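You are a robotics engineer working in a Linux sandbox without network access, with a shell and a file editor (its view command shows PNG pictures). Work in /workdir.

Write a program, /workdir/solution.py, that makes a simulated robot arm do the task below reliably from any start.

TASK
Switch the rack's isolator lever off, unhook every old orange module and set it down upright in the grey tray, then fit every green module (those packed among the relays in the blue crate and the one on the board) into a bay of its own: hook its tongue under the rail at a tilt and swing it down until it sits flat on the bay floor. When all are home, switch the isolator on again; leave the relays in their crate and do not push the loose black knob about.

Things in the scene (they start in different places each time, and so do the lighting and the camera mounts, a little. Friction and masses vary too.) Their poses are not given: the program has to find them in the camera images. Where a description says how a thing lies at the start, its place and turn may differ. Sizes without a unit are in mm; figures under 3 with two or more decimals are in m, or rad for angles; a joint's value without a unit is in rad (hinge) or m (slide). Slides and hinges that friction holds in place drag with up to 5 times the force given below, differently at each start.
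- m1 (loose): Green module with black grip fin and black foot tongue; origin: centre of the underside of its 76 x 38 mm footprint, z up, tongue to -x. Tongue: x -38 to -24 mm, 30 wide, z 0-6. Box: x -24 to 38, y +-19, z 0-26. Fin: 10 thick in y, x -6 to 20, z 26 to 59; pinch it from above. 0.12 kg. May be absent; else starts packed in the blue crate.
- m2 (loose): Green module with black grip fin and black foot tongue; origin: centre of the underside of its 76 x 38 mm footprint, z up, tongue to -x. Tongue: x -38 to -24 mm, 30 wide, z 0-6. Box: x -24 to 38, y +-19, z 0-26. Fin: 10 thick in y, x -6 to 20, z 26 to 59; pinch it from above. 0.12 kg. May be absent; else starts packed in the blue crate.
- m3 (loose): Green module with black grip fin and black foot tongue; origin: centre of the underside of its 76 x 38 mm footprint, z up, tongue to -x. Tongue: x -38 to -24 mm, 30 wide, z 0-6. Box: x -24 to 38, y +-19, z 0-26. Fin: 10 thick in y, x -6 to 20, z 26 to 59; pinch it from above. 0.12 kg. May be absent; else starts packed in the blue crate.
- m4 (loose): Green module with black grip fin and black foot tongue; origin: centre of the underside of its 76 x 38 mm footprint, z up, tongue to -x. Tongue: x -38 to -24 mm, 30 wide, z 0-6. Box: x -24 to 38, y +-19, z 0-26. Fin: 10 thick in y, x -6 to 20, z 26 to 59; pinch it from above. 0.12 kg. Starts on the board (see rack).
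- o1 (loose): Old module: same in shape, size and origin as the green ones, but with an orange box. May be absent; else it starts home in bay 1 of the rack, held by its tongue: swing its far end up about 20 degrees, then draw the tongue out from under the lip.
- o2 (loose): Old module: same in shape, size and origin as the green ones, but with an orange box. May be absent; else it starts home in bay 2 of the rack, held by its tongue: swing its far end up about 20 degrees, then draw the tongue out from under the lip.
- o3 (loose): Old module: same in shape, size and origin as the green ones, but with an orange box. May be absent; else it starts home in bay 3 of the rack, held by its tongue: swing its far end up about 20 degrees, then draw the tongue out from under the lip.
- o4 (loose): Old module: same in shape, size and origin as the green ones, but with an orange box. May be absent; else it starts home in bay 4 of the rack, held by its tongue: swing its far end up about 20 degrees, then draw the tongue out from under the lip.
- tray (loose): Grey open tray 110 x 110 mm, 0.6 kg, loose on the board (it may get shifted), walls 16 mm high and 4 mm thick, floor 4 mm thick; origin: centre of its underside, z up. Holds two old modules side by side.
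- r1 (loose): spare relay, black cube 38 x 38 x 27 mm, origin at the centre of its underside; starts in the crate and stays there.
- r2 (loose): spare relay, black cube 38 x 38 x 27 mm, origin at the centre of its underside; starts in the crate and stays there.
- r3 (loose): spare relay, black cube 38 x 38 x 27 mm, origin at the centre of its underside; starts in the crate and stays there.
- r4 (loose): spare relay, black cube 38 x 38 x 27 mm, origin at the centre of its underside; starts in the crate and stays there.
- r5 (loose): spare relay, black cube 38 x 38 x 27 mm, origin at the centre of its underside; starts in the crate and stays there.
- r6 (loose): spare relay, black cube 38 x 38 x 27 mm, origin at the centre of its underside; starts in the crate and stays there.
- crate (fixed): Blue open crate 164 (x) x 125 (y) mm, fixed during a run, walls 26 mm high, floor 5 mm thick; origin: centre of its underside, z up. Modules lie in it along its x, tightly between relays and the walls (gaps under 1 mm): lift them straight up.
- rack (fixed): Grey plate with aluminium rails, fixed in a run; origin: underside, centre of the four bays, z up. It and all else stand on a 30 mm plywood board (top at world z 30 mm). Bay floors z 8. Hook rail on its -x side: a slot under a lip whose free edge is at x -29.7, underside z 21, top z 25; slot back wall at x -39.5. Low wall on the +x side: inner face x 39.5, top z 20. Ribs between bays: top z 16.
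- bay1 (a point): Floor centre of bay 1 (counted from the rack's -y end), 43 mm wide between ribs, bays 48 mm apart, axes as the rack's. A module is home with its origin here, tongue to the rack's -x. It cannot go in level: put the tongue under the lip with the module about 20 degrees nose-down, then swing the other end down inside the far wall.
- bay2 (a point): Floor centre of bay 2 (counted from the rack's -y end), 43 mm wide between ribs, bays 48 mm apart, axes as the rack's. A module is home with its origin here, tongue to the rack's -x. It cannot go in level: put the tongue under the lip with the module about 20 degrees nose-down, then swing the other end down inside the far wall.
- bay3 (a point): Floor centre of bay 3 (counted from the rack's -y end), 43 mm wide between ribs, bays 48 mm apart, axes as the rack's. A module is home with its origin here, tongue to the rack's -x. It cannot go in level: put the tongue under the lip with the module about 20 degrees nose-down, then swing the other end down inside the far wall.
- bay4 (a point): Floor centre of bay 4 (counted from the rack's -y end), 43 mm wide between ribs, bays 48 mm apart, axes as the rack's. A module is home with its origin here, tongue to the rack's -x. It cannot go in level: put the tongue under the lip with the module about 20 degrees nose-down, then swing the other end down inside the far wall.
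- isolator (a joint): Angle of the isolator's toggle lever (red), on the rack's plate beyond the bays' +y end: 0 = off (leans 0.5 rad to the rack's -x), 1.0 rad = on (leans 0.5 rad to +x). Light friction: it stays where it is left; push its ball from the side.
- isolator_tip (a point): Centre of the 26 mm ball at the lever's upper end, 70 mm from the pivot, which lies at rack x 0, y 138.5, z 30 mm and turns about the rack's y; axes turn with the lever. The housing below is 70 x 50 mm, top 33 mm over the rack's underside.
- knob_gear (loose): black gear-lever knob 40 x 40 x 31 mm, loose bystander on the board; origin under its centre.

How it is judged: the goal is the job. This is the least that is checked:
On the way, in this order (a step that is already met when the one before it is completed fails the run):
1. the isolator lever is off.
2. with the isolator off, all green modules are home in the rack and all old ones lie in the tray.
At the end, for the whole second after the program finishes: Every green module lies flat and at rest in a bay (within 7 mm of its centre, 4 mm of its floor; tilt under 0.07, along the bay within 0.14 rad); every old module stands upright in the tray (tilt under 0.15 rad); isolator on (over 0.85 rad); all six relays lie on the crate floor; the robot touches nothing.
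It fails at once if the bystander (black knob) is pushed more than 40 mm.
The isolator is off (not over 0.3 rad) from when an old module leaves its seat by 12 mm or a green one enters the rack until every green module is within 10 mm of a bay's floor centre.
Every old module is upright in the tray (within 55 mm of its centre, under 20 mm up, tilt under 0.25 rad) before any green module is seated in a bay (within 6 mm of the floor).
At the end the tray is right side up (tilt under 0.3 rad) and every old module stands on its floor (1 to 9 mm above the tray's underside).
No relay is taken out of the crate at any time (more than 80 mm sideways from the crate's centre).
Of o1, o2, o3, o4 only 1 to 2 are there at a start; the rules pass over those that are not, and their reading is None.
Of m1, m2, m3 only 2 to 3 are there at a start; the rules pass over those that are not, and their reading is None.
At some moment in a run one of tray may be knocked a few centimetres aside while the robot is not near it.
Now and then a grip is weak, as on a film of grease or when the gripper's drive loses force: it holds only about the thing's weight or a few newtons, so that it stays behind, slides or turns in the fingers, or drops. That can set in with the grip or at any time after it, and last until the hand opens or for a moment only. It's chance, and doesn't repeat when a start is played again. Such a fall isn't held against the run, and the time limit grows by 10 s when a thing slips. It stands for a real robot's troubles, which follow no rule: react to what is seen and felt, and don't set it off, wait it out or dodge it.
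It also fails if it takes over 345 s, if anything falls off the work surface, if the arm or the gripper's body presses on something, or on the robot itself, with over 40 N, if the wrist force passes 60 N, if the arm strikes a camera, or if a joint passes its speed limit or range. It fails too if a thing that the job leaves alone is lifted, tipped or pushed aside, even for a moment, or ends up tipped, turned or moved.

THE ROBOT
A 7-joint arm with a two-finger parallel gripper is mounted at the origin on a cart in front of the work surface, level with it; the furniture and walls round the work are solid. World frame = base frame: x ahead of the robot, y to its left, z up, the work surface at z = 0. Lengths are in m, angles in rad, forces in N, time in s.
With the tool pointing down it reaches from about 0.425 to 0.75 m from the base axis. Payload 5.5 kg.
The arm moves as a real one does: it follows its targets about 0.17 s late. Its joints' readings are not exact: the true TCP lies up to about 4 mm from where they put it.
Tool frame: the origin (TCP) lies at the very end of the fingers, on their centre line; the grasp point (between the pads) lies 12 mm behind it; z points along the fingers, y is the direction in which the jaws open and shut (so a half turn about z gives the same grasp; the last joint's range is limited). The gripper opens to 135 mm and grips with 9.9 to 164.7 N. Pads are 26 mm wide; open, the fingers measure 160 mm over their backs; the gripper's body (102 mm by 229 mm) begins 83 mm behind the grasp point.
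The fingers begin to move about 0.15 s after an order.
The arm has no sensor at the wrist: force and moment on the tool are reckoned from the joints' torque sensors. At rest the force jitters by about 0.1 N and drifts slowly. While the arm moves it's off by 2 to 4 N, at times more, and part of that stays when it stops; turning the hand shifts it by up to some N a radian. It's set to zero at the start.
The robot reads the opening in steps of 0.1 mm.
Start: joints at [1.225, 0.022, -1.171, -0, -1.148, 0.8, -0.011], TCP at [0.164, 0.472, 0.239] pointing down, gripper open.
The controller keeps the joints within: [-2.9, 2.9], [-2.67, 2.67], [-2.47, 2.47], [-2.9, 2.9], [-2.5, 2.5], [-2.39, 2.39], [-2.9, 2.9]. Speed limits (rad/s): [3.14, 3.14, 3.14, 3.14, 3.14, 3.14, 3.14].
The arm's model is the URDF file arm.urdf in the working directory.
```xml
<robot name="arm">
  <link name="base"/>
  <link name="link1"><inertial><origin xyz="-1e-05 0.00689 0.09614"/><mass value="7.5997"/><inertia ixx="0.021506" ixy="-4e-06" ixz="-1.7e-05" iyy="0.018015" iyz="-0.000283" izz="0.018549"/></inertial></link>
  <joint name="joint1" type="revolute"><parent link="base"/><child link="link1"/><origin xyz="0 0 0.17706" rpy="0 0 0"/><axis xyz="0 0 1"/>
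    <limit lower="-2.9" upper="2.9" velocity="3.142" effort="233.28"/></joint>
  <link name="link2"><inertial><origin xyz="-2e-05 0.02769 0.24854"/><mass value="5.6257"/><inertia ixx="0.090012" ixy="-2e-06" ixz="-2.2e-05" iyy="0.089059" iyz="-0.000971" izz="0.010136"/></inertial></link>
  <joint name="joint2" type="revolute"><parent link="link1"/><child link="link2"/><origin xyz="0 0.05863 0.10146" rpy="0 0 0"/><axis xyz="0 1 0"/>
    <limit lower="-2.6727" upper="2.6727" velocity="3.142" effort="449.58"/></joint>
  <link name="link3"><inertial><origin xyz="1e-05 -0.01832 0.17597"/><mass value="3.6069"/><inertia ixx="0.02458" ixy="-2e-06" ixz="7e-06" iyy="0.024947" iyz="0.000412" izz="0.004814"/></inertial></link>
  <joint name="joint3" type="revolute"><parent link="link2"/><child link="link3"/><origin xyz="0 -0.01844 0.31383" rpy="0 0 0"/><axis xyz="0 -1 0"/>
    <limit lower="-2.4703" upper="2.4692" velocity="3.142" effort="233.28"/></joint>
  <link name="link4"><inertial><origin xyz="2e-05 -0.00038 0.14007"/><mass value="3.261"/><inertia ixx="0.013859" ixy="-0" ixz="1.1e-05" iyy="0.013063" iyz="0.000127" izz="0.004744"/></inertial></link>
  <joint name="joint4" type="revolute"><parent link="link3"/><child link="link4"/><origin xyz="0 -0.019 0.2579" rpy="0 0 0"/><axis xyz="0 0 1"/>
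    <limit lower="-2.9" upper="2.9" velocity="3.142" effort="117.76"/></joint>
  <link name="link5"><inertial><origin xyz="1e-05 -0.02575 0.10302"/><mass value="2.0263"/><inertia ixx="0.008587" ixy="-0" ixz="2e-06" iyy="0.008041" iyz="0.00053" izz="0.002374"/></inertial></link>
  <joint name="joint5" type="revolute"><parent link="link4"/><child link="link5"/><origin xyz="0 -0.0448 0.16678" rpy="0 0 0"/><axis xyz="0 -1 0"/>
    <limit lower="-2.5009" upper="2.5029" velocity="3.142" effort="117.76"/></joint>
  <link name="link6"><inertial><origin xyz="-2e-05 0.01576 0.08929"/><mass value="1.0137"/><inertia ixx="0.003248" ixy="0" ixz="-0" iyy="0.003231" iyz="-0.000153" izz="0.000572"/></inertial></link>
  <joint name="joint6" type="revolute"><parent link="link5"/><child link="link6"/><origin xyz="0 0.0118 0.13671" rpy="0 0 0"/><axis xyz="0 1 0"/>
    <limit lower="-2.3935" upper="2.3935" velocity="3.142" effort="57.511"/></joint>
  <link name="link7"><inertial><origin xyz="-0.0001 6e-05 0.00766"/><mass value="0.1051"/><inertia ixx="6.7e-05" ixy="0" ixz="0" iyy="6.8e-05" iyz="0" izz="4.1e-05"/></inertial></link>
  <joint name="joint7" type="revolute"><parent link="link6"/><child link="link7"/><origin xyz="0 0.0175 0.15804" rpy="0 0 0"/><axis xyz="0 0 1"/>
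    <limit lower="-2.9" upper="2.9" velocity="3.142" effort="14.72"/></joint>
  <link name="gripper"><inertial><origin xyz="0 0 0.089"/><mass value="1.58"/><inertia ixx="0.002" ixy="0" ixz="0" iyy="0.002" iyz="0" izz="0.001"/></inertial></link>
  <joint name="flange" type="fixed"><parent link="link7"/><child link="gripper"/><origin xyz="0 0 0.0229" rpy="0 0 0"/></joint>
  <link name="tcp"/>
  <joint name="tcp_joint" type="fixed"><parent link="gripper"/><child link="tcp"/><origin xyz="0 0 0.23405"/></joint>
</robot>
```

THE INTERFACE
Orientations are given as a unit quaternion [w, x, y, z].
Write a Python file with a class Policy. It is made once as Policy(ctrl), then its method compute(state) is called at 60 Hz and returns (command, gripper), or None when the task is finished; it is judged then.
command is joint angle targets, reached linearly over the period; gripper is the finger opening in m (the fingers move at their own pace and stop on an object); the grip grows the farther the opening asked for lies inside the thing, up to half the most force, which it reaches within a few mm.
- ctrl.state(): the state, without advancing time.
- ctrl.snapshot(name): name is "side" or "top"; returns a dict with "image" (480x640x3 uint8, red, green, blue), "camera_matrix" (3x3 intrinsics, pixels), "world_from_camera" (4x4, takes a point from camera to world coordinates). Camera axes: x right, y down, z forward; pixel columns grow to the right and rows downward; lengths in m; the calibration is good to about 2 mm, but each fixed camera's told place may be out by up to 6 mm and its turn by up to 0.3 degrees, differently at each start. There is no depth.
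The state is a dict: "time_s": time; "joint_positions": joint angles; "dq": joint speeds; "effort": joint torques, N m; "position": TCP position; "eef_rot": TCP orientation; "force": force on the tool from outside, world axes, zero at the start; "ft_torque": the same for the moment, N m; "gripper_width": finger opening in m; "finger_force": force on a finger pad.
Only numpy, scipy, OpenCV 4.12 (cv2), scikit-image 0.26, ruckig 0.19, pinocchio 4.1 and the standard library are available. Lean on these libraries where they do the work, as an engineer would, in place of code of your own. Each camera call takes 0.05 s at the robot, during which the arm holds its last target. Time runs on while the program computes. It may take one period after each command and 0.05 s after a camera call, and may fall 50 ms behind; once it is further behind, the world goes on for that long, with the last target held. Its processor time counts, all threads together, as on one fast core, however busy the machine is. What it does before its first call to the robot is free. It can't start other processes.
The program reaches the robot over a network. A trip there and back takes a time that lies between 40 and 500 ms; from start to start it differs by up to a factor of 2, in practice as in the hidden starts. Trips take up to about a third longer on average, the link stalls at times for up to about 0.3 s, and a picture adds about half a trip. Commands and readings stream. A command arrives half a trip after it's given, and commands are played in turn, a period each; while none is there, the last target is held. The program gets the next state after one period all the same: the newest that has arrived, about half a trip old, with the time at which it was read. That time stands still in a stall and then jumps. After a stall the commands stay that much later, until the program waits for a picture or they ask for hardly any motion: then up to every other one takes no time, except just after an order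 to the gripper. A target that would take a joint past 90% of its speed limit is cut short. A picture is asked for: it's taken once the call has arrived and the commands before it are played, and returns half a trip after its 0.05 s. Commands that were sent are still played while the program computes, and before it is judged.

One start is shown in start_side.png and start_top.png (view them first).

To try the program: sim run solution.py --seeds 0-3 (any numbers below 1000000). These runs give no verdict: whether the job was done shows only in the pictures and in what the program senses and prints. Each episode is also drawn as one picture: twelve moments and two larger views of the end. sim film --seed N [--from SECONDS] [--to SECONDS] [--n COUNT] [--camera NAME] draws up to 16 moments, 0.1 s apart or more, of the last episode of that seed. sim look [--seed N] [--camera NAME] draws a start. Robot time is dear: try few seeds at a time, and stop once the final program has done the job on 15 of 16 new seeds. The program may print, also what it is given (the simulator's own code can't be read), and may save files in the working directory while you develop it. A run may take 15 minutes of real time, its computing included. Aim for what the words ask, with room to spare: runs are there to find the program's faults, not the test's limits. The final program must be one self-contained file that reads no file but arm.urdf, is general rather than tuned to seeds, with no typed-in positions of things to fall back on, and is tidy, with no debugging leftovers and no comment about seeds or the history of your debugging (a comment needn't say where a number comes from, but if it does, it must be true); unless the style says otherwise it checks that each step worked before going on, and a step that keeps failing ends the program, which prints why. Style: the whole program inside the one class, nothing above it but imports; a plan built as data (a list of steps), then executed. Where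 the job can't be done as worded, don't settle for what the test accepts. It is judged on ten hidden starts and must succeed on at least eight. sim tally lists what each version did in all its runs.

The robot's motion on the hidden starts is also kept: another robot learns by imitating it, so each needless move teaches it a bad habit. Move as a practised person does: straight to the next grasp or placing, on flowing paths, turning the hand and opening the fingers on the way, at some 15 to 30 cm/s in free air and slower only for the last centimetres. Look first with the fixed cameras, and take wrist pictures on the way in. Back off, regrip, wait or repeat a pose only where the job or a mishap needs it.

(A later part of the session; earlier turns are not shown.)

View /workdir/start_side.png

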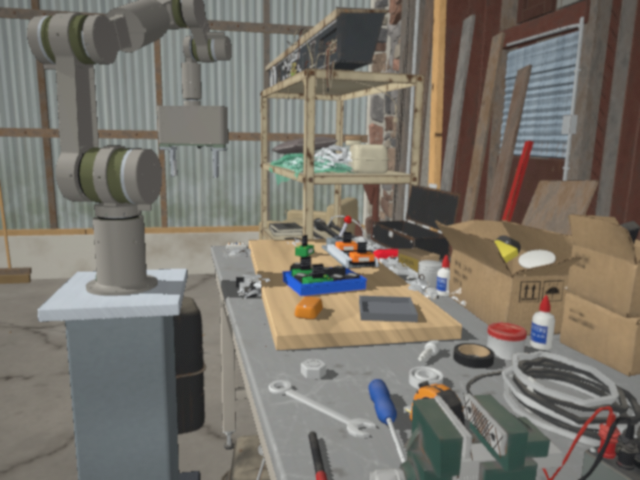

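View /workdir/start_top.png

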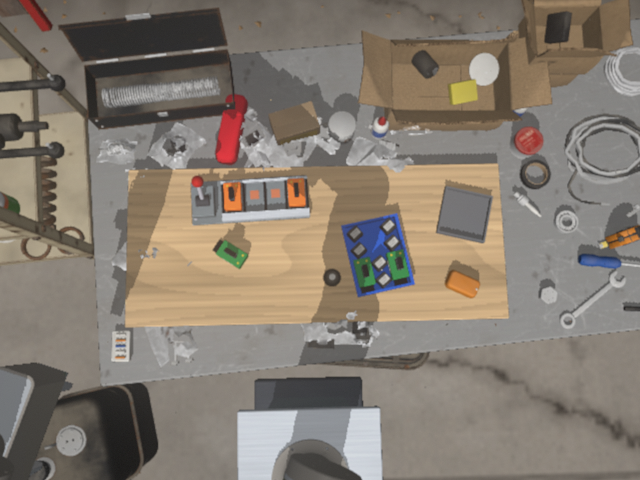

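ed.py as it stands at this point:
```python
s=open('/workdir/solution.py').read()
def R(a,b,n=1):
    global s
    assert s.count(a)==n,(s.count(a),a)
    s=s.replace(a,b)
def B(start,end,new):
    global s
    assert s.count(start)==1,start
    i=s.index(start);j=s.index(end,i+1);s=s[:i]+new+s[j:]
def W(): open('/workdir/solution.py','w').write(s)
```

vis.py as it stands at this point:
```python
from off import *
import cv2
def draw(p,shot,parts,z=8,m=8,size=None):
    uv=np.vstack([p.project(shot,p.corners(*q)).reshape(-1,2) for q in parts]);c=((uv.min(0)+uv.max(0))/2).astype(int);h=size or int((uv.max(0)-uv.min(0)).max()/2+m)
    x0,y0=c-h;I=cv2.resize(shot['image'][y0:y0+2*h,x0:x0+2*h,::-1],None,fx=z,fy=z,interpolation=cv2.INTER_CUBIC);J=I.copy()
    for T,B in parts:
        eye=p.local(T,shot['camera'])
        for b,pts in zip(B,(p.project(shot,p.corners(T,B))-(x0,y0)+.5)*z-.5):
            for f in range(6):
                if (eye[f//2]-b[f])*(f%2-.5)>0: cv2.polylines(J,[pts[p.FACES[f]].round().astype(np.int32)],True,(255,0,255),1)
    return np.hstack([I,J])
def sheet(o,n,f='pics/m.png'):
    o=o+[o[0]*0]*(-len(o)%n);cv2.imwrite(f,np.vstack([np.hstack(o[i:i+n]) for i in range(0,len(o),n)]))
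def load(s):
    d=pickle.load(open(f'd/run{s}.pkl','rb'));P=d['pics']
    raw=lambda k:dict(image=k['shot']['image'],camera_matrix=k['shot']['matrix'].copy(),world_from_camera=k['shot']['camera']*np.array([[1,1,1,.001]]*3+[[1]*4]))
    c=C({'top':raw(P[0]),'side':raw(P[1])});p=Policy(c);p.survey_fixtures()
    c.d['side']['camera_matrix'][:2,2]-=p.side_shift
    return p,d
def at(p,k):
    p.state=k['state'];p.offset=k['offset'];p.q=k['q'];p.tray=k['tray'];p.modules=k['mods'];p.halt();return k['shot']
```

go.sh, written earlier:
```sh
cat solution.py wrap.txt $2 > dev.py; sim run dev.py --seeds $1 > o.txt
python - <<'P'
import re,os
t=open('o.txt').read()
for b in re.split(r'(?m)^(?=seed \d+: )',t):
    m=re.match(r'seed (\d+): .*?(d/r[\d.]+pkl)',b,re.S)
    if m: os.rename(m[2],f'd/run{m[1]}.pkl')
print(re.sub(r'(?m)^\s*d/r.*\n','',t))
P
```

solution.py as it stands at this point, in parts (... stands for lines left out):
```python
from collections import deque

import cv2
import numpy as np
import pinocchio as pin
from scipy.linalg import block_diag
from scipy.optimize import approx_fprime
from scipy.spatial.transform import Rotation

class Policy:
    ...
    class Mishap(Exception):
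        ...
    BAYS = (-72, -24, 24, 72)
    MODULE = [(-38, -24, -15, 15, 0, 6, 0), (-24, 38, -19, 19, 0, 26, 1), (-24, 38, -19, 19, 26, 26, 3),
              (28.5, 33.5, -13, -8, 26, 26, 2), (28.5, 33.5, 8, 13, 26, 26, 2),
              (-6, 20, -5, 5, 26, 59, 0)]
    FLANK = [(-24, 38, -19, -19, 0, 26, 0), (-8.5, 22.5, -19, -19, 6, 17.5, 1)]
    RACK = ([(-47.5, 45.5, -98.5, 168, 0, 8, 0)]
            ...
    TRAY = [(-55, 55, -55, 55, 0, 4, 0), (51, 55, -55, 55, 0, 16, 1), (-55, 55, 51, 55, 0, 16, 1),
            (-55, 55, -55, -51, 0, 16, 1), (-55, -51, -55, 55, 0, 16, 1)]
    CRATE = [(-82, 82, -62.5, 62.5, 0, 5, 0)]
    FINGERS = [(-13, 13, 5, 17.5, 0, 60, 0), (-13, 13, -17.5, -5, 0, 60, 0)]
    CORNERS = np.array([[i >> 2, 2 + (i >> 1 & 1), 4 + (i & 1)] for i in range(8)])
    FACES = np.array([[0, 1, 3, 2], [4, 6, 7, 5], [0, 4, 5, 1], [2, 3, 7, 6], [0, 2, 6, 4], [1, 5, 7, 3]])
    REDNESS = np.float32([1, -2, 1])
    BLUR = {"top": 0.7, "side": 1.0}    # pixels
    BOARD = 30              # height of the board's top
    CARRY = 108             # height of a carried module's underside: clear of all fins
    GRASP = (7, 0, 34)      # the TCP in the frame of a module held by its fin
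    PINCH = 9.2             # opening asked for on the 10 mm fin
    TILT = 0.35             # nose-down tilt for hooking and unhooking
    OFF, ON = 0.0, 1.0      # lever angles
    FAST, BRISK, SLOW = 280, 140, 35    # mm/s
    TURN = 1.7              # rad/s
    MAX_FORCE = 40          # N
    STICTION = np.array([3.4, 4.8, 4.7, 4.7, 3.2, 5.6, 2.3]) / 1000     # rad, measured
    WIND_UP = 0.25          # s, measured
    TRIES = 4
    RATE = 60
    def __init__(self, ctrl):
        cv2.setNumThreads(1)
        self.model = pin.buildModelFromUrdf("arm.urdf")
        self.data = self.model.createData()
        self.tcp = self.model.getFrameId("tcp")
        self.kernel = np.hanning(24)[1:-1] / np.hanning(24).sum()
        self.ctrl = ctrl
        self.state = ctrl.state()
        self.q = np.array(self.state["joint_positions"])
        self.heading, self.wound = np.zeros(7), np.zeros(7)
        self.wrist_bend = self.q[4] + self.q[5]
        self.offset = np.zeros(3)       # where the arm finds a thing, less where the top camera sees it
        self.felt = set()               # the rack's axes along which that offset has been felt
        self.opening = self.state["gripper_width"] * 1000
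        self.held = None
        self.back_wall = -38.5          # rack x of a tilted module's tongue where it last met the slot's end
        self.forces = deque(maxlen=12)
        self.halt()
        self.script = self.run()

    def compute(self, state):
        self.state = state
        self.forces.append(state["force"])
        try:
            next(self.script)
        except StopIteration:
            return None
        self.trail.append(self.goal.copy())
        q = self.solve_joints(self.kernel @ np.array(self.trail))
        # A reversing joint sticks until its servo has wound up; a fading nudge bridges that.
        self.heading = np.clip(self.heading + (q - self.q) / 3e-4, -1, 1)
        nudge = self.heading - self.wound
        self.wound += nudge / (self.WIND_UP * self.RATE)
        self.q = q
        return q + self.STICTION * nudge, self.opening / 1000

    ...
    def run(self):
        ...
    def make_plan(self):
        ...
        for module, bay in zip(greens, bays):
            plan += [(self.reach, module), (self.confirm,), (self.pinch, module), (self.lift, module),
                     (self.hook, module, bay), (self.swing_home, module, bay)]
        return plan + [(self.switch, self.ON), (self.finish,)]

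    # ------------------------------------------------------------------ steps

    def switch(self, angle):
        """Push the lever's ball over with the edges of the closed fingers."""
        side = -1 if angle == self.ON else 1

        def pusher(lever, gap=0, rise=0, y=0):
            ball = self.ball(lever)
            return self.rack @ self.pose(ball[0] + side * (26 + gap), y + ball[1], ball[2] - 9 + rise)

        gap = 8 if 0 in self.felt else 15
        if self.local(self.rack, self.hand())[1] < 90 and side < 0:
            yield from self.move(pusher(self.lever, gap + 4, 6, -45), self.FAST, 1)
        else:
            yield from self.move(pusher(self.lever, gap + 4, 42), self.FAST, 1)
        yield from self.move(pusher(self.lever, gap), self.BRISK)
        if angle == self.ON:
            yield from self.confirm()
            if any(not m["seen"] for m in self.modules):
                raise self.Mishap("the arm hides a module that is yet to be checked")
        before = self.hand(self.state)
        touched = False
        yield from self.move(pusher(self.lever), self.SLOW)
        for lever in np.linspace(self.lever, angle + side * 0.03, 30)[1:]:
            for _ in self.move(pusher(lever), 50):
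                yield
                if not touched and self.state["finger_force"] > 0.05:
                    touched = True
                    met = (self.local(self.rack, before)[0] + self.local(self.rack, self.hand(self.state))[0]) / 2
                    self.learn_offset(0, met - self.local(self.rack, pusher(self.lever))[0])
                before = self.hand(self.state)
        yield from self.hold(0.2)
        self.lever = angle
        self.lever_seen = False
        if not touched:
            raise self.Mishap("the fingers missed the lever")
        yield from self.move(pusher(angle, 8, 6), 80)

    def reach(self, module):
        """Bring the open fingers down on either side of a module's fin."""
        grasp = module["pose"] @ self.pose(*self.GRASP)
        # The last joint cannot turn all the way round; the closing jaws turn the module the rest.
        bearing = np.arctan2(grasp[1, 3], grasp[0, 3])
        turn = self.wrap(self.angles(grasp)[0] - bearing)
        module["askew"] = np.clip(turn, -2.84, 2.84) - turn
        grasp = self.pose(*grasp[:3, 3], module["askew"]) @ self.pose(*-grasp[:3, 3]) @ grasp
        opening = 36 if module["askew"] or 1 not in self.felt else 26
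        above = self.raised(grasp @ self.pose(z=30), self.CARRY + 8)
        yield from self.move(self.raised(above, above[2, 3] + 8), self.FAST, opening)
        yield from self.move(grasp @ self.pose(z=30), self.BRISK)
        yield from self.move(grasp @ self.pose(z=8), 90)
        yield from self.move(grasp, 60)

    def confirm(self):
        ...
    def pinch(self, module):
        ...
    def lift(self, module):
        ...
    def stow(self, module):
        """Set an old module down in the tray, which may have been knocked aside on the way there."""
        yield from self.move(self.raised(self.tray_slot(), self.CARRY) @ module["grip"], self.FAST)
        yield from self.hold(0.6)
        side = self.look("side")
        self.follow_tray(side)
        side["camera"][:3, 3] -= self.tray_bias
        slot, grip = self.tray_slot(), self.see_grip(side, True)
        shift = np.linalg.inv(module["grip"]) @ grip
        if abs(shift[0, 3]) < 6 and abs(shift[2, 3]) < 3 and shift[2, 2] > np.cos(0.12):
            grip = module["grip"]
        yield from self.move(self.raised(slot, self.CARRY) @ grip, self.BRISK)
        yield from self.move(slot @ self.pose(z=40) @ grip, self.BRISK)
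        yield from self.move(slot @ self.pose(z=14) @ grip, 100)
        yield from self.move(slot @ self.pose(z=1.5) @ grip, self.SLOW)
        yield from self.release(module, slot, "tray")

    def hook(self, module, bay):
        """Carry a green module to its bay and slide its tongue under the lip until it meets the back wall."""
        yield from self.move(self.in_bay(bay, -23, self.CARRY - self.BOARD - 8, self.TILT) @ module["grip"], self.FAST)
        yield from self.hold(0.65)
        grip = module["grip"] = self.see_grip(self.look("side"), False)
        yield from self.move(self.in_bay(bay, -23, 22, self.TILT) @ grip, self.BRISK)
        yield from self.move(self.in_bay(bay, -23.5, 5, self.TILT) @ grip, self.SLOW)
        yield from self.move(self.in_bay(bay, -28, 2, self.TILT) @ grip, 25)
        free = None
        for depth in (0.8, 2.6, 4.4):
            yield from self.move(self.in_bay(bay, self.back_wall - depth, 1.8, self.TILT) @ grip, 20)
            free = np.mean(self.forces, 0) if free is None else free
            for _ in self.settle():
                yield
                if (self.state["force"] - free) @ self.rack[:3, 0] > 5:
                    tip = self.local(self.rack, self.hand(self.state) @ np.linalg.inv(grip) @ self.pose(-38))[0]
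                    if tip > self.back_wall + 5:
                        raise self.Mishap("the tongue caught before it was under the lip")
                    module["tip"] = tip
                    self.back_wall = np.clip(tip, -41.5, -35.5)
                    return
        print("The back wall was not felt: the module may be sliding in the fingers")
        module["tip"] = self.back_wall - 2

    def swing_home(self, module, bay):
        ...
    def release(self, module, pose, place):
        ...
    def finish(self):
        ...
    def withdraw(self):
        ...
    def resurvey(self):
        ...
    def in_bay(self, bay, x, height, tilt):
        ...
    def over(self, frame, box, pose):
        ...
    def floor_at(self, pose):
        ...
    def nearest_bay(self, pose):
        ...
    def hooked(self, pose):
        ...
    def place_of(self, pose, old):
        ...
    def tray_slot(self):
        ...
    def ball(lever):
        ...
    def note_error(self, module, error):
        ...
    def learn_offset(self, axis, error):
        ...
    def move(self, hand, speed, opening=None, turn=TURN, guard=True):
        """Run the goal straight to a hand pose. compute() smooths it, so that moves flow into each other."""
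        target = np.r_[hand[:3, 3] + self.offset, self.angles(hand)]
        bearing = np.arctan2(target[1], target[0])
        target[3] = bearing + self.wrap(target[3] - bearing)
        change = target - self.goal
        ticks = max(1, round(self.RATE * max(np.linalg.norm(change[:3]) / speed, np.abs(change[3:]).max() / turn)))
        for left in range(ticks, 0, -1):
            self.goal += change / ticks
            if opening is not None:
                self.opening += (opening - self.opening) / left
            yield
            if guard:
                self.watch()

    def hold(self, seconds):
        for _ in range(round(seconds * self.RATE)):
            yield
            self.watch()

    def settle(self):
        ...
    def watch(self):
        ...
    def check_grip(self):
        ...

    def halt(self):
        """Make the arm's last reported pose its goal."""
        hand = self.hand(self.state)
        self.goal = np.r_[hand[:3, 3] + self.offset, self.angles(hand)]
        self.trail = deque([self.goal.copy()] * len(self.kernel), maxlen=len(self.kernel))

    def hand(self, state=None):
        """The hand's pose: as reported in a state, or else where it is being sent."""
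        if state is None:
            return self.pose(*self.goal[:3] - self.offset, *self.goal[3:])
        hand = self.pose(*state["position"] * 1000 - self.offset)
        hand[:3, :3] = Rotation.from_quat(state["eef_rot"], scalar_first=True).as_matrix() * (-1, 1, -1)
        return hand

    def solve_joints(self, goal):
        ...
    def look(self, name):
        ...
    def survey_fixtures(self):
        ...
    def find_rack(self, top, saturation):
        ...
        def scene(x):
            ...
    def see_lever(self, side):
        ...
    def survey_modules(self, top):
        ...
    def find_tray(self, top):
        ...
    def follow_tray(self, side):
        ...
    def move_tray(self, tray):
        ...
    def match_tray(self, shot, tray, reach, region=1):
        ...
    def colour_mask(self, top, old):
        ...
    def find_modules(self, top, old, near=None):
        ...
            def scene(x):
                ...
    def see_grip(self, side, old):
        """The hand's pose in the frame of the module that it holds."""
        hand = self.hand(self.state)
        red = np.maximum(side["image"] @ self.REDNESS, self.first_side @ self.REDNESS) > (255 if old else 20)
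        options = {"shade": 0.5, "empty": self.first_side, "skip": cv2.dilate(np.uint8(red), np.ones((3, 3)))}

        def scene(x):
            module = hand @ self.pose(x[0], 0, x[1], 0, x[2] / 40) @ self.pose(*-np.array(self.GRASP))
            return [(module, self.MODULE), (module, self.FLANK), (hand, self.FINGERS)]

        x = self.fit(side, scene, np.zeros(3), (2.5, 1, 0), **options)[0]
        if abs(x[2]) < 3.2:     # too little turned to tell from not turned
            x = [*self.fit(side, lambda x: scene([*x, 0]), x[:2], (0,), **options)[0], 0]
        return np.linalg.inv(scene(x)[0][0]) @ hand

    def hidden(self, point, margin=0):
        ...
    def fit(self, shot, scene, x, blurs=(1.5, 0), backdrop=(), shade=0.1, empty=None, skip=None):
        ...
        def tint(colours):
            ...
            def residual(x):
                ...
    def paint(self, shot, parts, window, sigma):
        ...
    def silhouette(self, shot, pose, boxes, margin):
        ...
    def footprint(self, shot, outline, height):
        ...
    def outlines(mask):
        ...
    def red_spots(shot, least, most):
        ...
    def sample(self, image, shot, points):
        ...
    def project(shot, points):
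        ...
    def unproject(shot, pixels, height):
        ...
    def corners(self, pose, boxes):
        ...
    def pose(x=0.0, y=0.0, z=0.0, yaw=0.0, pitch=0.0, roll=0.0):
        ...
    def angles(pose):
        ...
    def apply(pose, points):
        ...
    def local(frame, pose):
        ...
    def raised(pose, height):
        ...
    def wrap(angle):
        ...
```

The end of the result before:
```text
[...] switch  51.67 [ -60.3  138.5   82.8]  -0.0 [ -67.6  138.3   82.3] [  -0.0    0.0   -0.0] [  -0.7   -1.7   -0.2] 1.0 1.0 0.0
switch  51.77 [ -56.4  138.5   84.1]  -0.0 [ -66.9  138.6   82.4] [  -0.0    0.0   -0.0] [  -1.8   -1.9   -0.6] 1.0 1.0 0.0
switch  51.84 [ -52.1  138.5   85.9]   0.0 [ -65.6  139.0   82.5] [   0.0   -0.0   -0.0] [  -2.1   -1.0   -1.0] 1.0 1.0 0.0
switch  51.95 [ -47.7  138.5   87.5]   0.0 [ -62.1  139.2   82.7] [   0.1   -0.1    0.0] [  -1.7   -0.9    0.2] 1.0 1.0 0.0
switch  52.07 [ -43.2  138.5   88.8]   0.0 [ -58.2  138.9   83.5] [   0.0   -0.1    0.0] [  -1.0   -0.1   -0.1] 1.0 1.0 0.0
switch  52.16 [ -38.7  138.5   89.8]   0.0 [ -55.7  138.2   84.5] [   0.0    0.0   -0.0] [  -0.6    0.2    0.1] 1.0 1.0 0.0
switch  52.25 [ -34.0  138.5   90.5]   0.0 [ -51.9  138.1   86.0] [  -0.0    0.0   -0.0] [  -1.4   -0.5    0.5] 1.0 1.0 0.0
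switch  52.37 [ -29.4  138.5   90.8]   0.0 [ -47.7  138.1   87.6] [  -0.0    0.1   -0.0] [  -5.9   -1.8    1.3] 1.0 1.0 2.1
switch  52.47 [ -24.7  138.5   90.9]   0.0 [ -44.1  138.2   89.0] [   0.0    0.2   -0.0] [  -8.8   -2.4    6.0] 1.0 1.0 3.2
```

```bash
cd /workdir; python - <<'E'
from ed import *
B("    def switch(","    def reach(",'''    def switch(self, angle):
        """Push the lever's ball over with the edges of the nearly closed fingers."""
        side = -1 if angle == self.ON else 1

        def pusher(lever, gap=0.0, rise=0.0, y=0.0):
            ball = self.ball(lever)
            depth = 12.5 + side * 5 * (lever - 0.5)
            return self.rack @ self.pose(ball[0] + side * (25.5 + gap), ball[1] + y, ball[2] - depth + rise)

        gap = 8 if 0 in self.felt else 15
        if side < 0 and self.local(self.rack, self.hand())[1] < 90:
            yield from self.move(pusher(self.lever, gap + 4, 12, -45), self.FAST, 7)
        else:
            yield from self.move(pusher(self.lever, gap + 4, 48), self.FAST, 7)
        yield from self.move(pusher(self.lever, gap), self.BRISK)
        if angle == self.ON:
            yield from self.confirm()
            if any(not m["seen"] for m in self.modules):
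                raise self.Mishap("the arm hides a module that is yet to be checked")
        start = self.local(self.rack, pusher(self.lever))[0]
        course = [self.move(pusher(lever), 45) for lever in np.linspace(self.lever, angle + side * 0.015, 16)]
        last, touched = self.state, False
        for _ in chain(*course, self.hold(0.2)):
            yield
            if not touched and self.state["finger_force"] > 0.05:
                touched = True
                met = np.mean([self.local(self.rack, self.hand(state))[0] for state in (last, self.state)])
                self.learn_offset(0, met - start)
            last = self.state
        if not touched:
            raise self.Mishap("the fingers missed the lever")
        self.lever, self.lever_seen = angle, False
        yield from self.move(pusher(angle, 8, 9), 80)

''')
R("from collections import deque\n","from collections import deque\nfrom itertools import chain\n")
R('''    def hold(self''','''    def travel(self, hand, opening=None):
        """Cross the board at speed, swerving round the lever's ball if that is in the way."""
        start, ball = self.hand(), self.apply(self.rack, self.ball(self.lever))[:2]
        way = (hand - start)[:2, 3]
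        share = (ball - start[:2, 3]) @ way / (way @ way + 1e-6)
        miss = start[:2, 3] + share * way - ball
        if 0.1 < share < 0.9 and np.linalg.norm(miss) < 72:
            via = self.goal + share * (self.coordinates(hand) - self.goal)
            via[:2] += miss * (80 / (np.linalg.norm(miss) + 1e-6) - 1)
            yield from self.move(self.pose(*via[:3] - self.offset, *via[3:]), self.FAST, opening)
        yield from self.move(hand, self.FAST, opening)

    def hold(self''')
R('''        target = np.r_[hand[:3, 3] + self.offset, self.angles(hand)]
        bearing = np.arctan2(target[1], target[0])
        target[3] = bearing + self.wrap(target[3] - bearing)
        change = target - self.goal
''','''        change = self.coordinates(hand) - self.goal
''')
R('''        hand = self.hand(self.state)
        self.goal = np.r_[hand[:3, 3] + self.offset, self.angles(hand)]
''','''        self.goal = self.coordinates(self.hand(self.state))
''')
R('''    def hand(self,''','''    def coordinates(self, hand):
        """Position for the arm, yaw within the last joint's range, pitch and roll of a hand pose."""
        values = np.r_[hand[:3, 3] + self.offset, self.angles(hand)]
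        bearing = np.arctan2(values[1], values[0])
        values[3] = bearing + self.wrap(values[3] - bearing)
        return values

    def hand(self,''')
R("self.move(self.raised(above, above[2, 3] + 8), self.FAST, opening)","self.travel(self.raised(above, above[2, 3] + 8), opening)")
R('self.move(self.raised(self.tray_slot(), self.CARRY) @ module["grip"], self.FAST)','self.travel(self.raised(self.tray_slot(), self.CARRY) @ module["grip"])')
R('self.move(self.in_bay(bay, -23, self.CARRY - self.BOARD - 8, self.TILT) @ module["grip"], self.FAST)','self.travel(self.in_bay(bay, -23, self.CARRY - self.BOARD - 8, self.TILT) @ module["grip"])')
R("self.back_wall = -38.5 ","self.back_wall = -39.3 ")
W()
E
cat > drop.txt <<'E'
_Q = Policy
class Policy(_Q):
    TRIES = 6
    n = 0; timer = None; rng = np.random.default_rng()
    def compute(s, st):
        r = super().compute(st)
        if r is None: return r
        if s.tag in ('hook', 'stow') and s.timer is None and s.n < 4 and not getattr(s, 'was', False):
            s.timer = int(s.rng.uniform(0, 70 if s.tag == 'hook' else 110)); s.n += 1
        s.was = s.tag in ('hook', 'stow')
        if s.timer is not None:
            s.timer -= 1
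            if s.timer == 0: print(f"  {st['time_s']:.1f} INJECT drop at", s.goal[:3].round())
            if s.timer < -12: s.timer = None
            elif s.timer <= 0 and s.held: return r[0], .0125
        return r
E
bash go.sh 8-11 drop.txt | grep -v "felt\|tip\|grip \[\|place True tray"
cat > rs.py <<'E'
from vis import *
o=[]
for s in sys.argv[1:]:
    p,d=load(int(s))
    for k in d['pics']:
        if k['tag']=='resurvey':
            I=k['shot']['image'][...,::-1]
            if k['name']=='side': S=cv2.resize(I[205:325,240:440],None,fx=2,fy=2,interpolation=cv2.INTER_CUBIC)[:,:]
            else: J=cv2.resize(I[160:320,130:520],(585,240),interpolation=cv2.INTER_CUBIC);cv2.putText(J,f"{s} {k['state']['time_s']:.0f}",(5,230),0,.6,(0,0,255),2);o.append(np.hstack([J,S]))
sheet(o[:16],2)
E
python rs.py 8 9 10 11
```

View /workdir/pics/m.png

```text
seed 8: stopped at 19.77 s: the force at the wrist passed 60 N (19.77 s, 0.52 s of it while the program computed)
  peaks (forces smoothed over 0.04 s; joint_speed as a share of its limit): {'wrist_N': 61.04, 'joint_speed': 0.62}
  printed:
      offset axis 0: -1.5
      offset axis 1: 1.1
      11.5 INJECT drop at [522. -71. 142.]
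    12.3 s, stow: there is no module between the fingers
      15.6 place True None [-160.9  280.8    0. ] [-2.78  0.    0.  ]
      15.6 place False None [  45.6 -112.1   -8. ] [-3.05  0.    0.  ]
      15.6 place False None [  20.3 -337.5   -3. ] [-0.16  0.    0.  ]
      15.6 place False None [  32.6 -261.5   -3. ] [-0.15  0.    0.  ]
      15.6 place False None [ 103.2 -312.5   -3. ] [-0.17  0.    0.  ]
seed 9: stopped at 54.18 s: the force at the wrist passed 60 N (54.18 s, 1.39 s of it while the program computed)
  peaks (forces smoothed over 0.04 s; joint_speed as a share of its limit): {'wrist_N': 64.12, 'joint_speed': 0.47}
  printed:
      offset axis 0: -10.3
      offset axis 1: -2.7
      12.6 INJECT drop at [ 558. -214.  142.]
    13.3 s, stow: there is no module between the fingers
      16.5 place True None [-14.1 152.9   0. ] [ 0.17 -0.    0.  ]
      16.5 place True None [-56.  481.3   9.4] [ 0.38 -0.02  0.02]
      16.5 place False None [-146.     0.2   -8. ] [-1.  0.  0.]
      16.5 place False None [-162.5  -98.    -3. ] [ 0.04 -0.    0.  ]
      16.5 place False None [-156.1 -172.3    2.8] [ 0.07 -0.14  0.03]
      24.9 INJECT drop at [ 548. -293.  142.]
    25.7 s, stow: there is no module between the fingers
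      28.8 place True None [-15.4  76.4   0. ] [-0.01  0.    0.  ]
      28.8 place True None [-13.6 152.2   2. ] [ 0.17 -0.03 -0.04]
      28.8 place False None [-146.     0.2   -8. ] [-1.  0.  0.]
      28.8 place False None [-162.4  -98.    -3. ] [ 0.05 -0.    0.  ]
      28.8 place False None [-156.1 -172.4    2.7] [ 0.07 -0.14  0.02]
      34.6 INJECT drop at [ 535. -371.  142.]
    35.4 s, stow: there is no module between the fingers
      38.5 place True None [-15.3  76.4   0. ] [-0.  0.  0.]
      38.5 place False None [-145.9    0.2   -8. ] [-1.01  0.    0.  ]
      38.5 place False None [-162.6  -98.    -3. ] [ 0.04 -0.    0.  ]
      38.5 place False None [-156.  -172.9    2.5] [ 0.07 -0.14  0.01]
    43.4 s, stow: there is no module between the fingers
      44.8 INJECT drop at [ 386. -334.  179.]
      46.6 place True None [  0.5 103.4   2.2] [-0.01 -0.04 -0.04]
      46.6 place False None [-146.     0.2   -8. ] [-1.  0.  0.]
      46.6 place False None [-162.4  -98.    -3. ] [ 0.05 -0.    0.  ]
      46.6 place False None [-156.3 -172.7    2.2] [ 0.06 -0.13  0.01]
seed 10: stopped at 71.28 s: the force at the wrist passed 60 N (71.28 s, 1.75 s of it while the program computed)
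  peaks (forces smoothed over 0.04 s; joint_speed as a share of its limit): {'wrist_N': 61.02, 'joint_speed': 0.55}
  printed:
      offset axis 0: -0.6
      offset axis 1: -4.7
    11.2 s, stow: the hand met a force of 41 N
      11.5 INJECT drop at [504. 258.  94.]
      14.9 place True None [-178.2  526.9    8.5] [0.01 0.   0.02]
      14.9 place True None [-175.6  619.3   11.7] [-0.02  0.09  0.02]
      14.9 place False None [-2.000e-01 -2.539e+02 -3.000e+00] [ 0.28 -0.    0.  ]
      14.9 place False None [  84.5 -270.1   -3. ] [ 0.27 -0.    0.  ]
      14.9 place False None [  66.1 -104.6   -8. ] [-0.33  0.    0.  ]
    19.7 s, lift: the hand met a force of 42 N
      23.5 place True None [-178.2  526.7    8.3] [0.01 0.   0.01]
      23.5 place True None [-178.8  609.6   22. ] [ 0.07  0.25 -0.23]
      23.5 place False None [-1.000e-01 -2.539e+02 -3.000e+00] [ 0.28 -0.    0.  ]
      23.5 place False None [  84.5 -270.1   -3. ] [ 0.27 -0.    0.  ]
      23.5 place False None [  66.2 -104.6   -8. ] [-0.33  0.    0.  ]
      29.9 INJECT drop at [ 564. -189.  142.]
    30.7 s, stow: there is no module between the fingers
      34.3 place True None [-178.3  526.7    8.4] [0.01 0.   0.01]
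      34.3 place True None [-16.7 185.4  16.2] [ 0.34  0.41 -0.04]
      34.3 place False None [-2.00e-01 -2.54e+02 -3.00e+00] [ 0.28 -0.    0.  ]
      34.3 place False None [  84.4 -270.5   -3. ] [ 0.28 -0.    0.  ]
      34.3 place False None [  66.  -104.6   -8. ] [-0.34  0.    0.  ]
      41.4 INJECT drop at [509. 121. 142.]
    42.2 s, stow: there is no module between the fingers
      45.9 place True None [-171.2  528.5   13.8] [ 0.08 -0.14  0.03]
      45.9 place True None [-19.6 185.3  20.1] [ 0.34  0.52 -0.01]
      45.9 place False None [  -0.3 -253.9   -3. ] [ 0.28 -0.    0.  ]
      45.9 place False None [  84.4 -270.5   -3. ] [ 0.28 -0.    0.  ]
      45.9 place False None [  66.1 -104.6   -8. ] [-0.33  0.    0.  ]
      53.1 INJECT drop at [525.  19. 142.]
    54.1 s, stow: there is no module between the fingers
      57.8 place True None [-155.7  346.2    0. ] [-0.44  0.    0.  ]
      57.8 place True None [-42.  113.9  18.7] [ 0.34  0.49 -0.01]
      57.8 place False None [-1.000e-01 -2.539e+02 -3.000e+00] [ 0.28 -0.    0.  ]
      57.8 place False None [  65.4 -117.8   -8. ] [ 0.11 -0.    0.  ]
      57.8 place False None [  84.4 -270.5   -3. ] [ 0.28 -0.    0.  ]
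    62.6 s, lift: the hand met a force of 46 N
      67.0 place True None [-155.2  343.8    0. ] [-0.42  0.    0.  ]
      67.0 place True None [-42.1 114.3  18.6] [ 0.34  0.49 -0.  ]
      67.0 place False None [-2.00e-01 -2.54e+02 -3.00e+00] [ 0.28 -0.    0.  ]
      67.0 place False None [  65.5 -117.7   -8. ] [ 0.11 -0.    0.  ]
      67.0 place False None [  84.4 -270.5   -3. ] [ 0.28 -0.    0.  ]
seed 11: ran (94.06 s, 1.53 s of it while the program computed)
  peaks (forces smoothed over 0.04 s; joint_speed as a share of its limit): {'wrist_N': 46.99, 'joint_speed': 0.52}
  printed:
      offset axis 0: 6.3
      offset axis 1: 0.8
      12.8 INJECT drop at [ 599. -240.  142.]
    13.5 s, stow: there is no module between the fingers
      16.9 place True None [41.8 76.6  0. ] [-0.06  0.    0.  ]
      16.9 place False None [-170.6   20.9   -8. ] [-1.86  0.    0.  ]
      16.9 place False None [ -83.  -212.3    2.7] [ 0.03 -0.13  0.04]
      16.9 place False None [ -87.8 -137.8   -3. ] [ 0.04 -0.    0.  ]
      23.7 INJECT drop at [ 595. -307.   94.]
    24.5 s, stow: the hand met a force of 41 N
      28.2 place False None [-170.7   20.8   -8. ] [-1.85  0.    0.  ]
      28.2 place False None [ -82.8 -213.5    2.2] [ 0.04 -0.14  0.  ]
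      28.2 place False None [ -85.5 -130.7    8.7] [ 0.03 -0.18  0.26]
      34.2 INJECT drop at [518. 241. 150.]
    34.9 s, hook: there is no module between the fingers
      38.3 place False None [ -82.4 -212.1    3.9] [ 0.04 -0.16  0.04]
      38.3 place False None [ -88.  -137.8   -3. ] [ 0.04 -0.    0.  ]
      38.3 place False None [-85.5   9.2  -8. ] [-0.99  0.    0.  ]
      43.3 INJECT drop at [598. 261. 155.]
    44.2 s, hook: there is no module between the fingers
      47.6 place False None [ -83.6 -214.8    0.8] [ 0.03 -0.09 -0.03]
      47.6 place False None [ -87.9 -137.8   -3. ] [ 0.04 -0.    0.  ]
      47.6 place False None [18.5 -4.7  3.2] [-0.08 -0.07  0.03]
      60.4 place False 3 [-1.5  1.5  1.3] [ 0.01 -0.01  0.04]
      71.0 place False 2 [-2.   1.1  0.9] [ 0.   -0.    0.04]
    72.9 s, hook: there is no module between the fingers
      76.4 place False None [ -82.9 -212.6    2.4] [ 0.03 -0.13  0.03]
      89.4 place False 0 [-2.   0.5  1.6] [ 0.   -0.02  0.04]
      offset axis 0: 2.4
    Done: the green modules are home, the old ones in the tray, the isolator is on
seed 8 drawn, picture: /workdir/pics/film_43_8.png
seed 9 drawn, picture: /workdir/pics/film_43_9.png
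seed 10 drawn, picture: /workdir/pics/film_43_10.png
seed 11 drawn, picture: /workdir/pics/film_43_11.png
4 run

Traceback (most recent call last):
  File "/workdir/rs.py", line 4, in <module>
    p,d=load(int(s))
        ~~~~^^^^^^^^
  File "/workdir/vis.py", line 15, in load
    d=pickle.load(open(f'd/run{s}.pkl','rb'));P=d['pics']
                  ~~~~^^^^^^^^^^^^^^^^^^^^^^
FileNotFoundError: [Errno 2] No such file or directory: 'd/run8.pkl'
```

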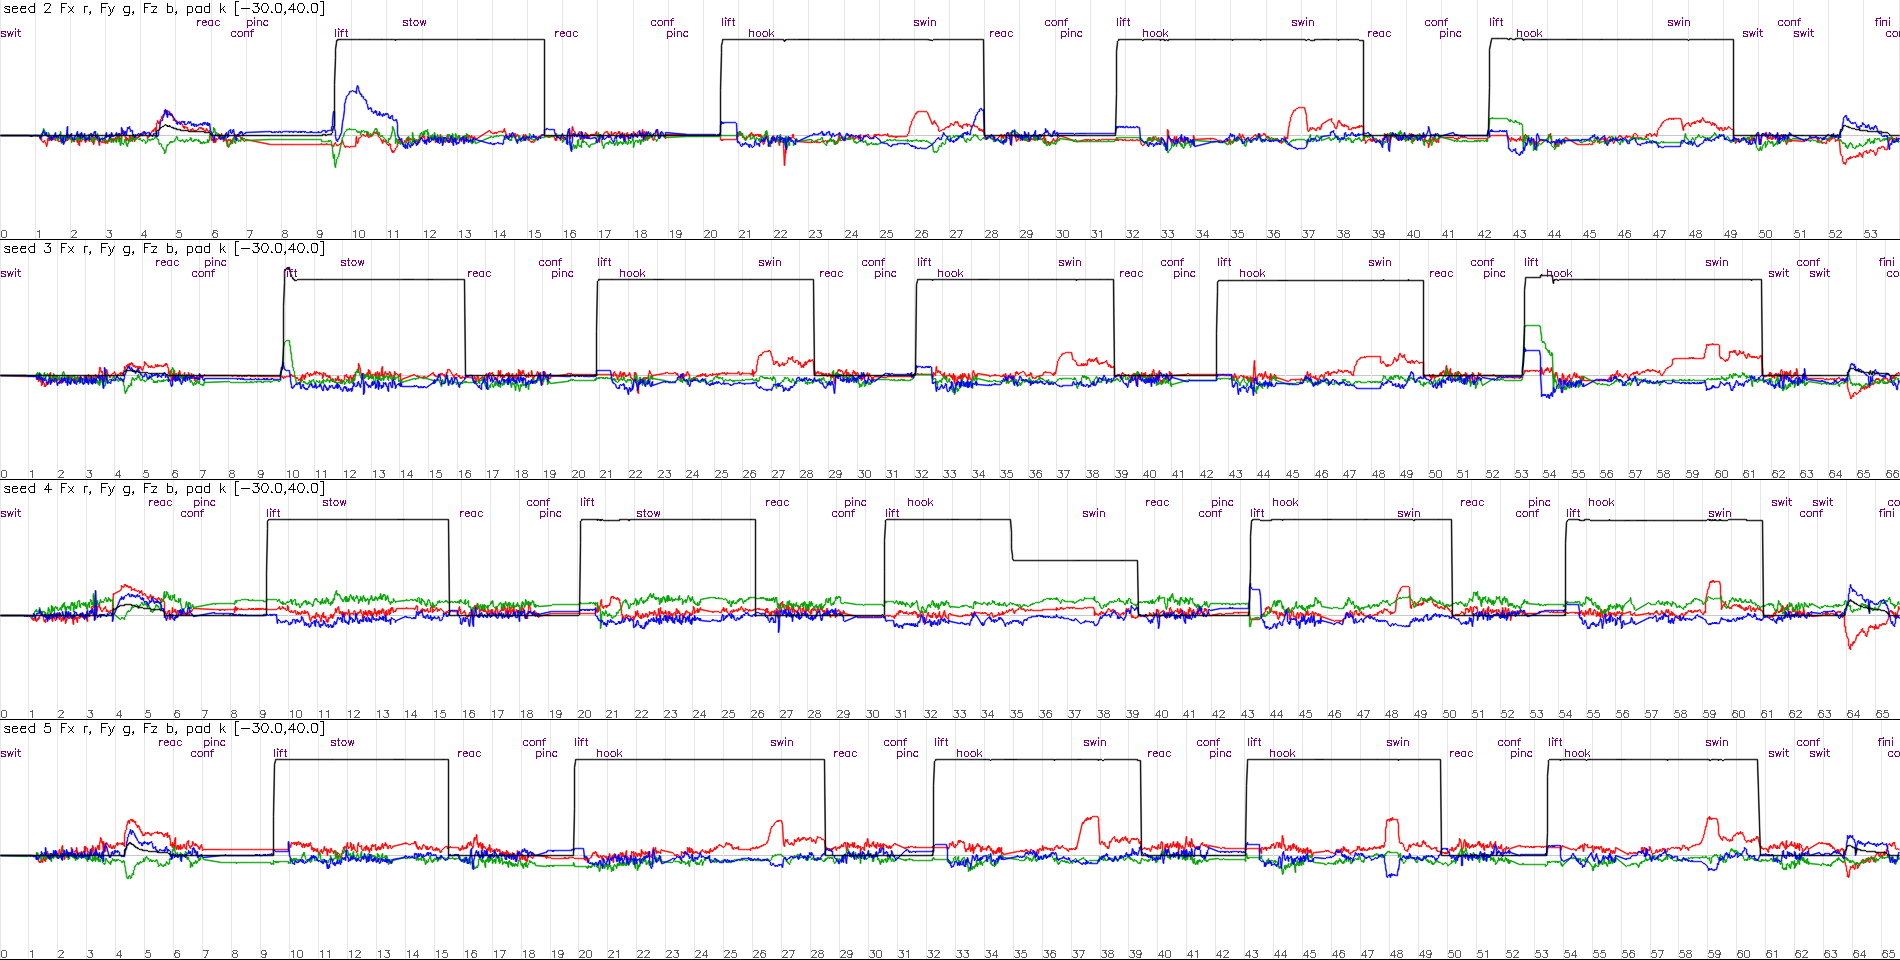

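```bash
cd /workdir; python - <<'E'
s=open('wrap.txt').read()
s=s.replace("s.L=[]; s.pics=[];","s.fn=f'd/r{time.time():.4f}.pkl'; print(s.fn); s.f=open(s.fn,'wb',buffering=0);")
s=s.replace("s.pics.append(dict(","s.put('pics',dict(").replace("s.L.append((","s.put('L',(")
i=s.index("            f=f'd/r");j=s.index("return None",i)
s=s[:i]+"            "+s[j:]
s=s.replace("    def look(","    def put(s,k,v): s.f.write(pickle.dumps((k,v)))\n    def survey_fixtures(s):\n        super().survey_fixtures(); s.put('rack',s.rack)\n    def look(")
open('wrap.txt','w').write(s)
s=open('go.sh').read()
s=s.replace("import re,os","import re,os,pickle").replace("    if m: os.rename(m[2],f'd/run{m[1]}.pkl')","""    if m:
        d=dict(L=[],pics=[]);f=open(m[2],'rb')
        while 1:
            try: k,v=pickle.load(f)
            except Exception: break
            if k=='rack': d[k]=v
            else: d[k].append(v)
        pickle.dump(d,open(f'd/run{m[1]}.pkl','wb'));os.remove(m[2])""")
open('go.sh','w').write(s)
E
sim film --seed 10 --from 9 --to 12 --n 16 --camera side; sim film --seed 10 --from 14 --to 71 --n 16 --camera top;  sim film --seed 9 --from 14 --to 54 --n 16 --camera top; sim film --seed 8 --from 11 --to 19.7 --n 9 --camera top
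```

```text
picture: /workdir/pics/part_0_10.png
picture: /workdir/pics/part_1_10.png
picture: /workdir/pics/part_2_9.png
picture: /workdir/pics/part_3_8.png
```

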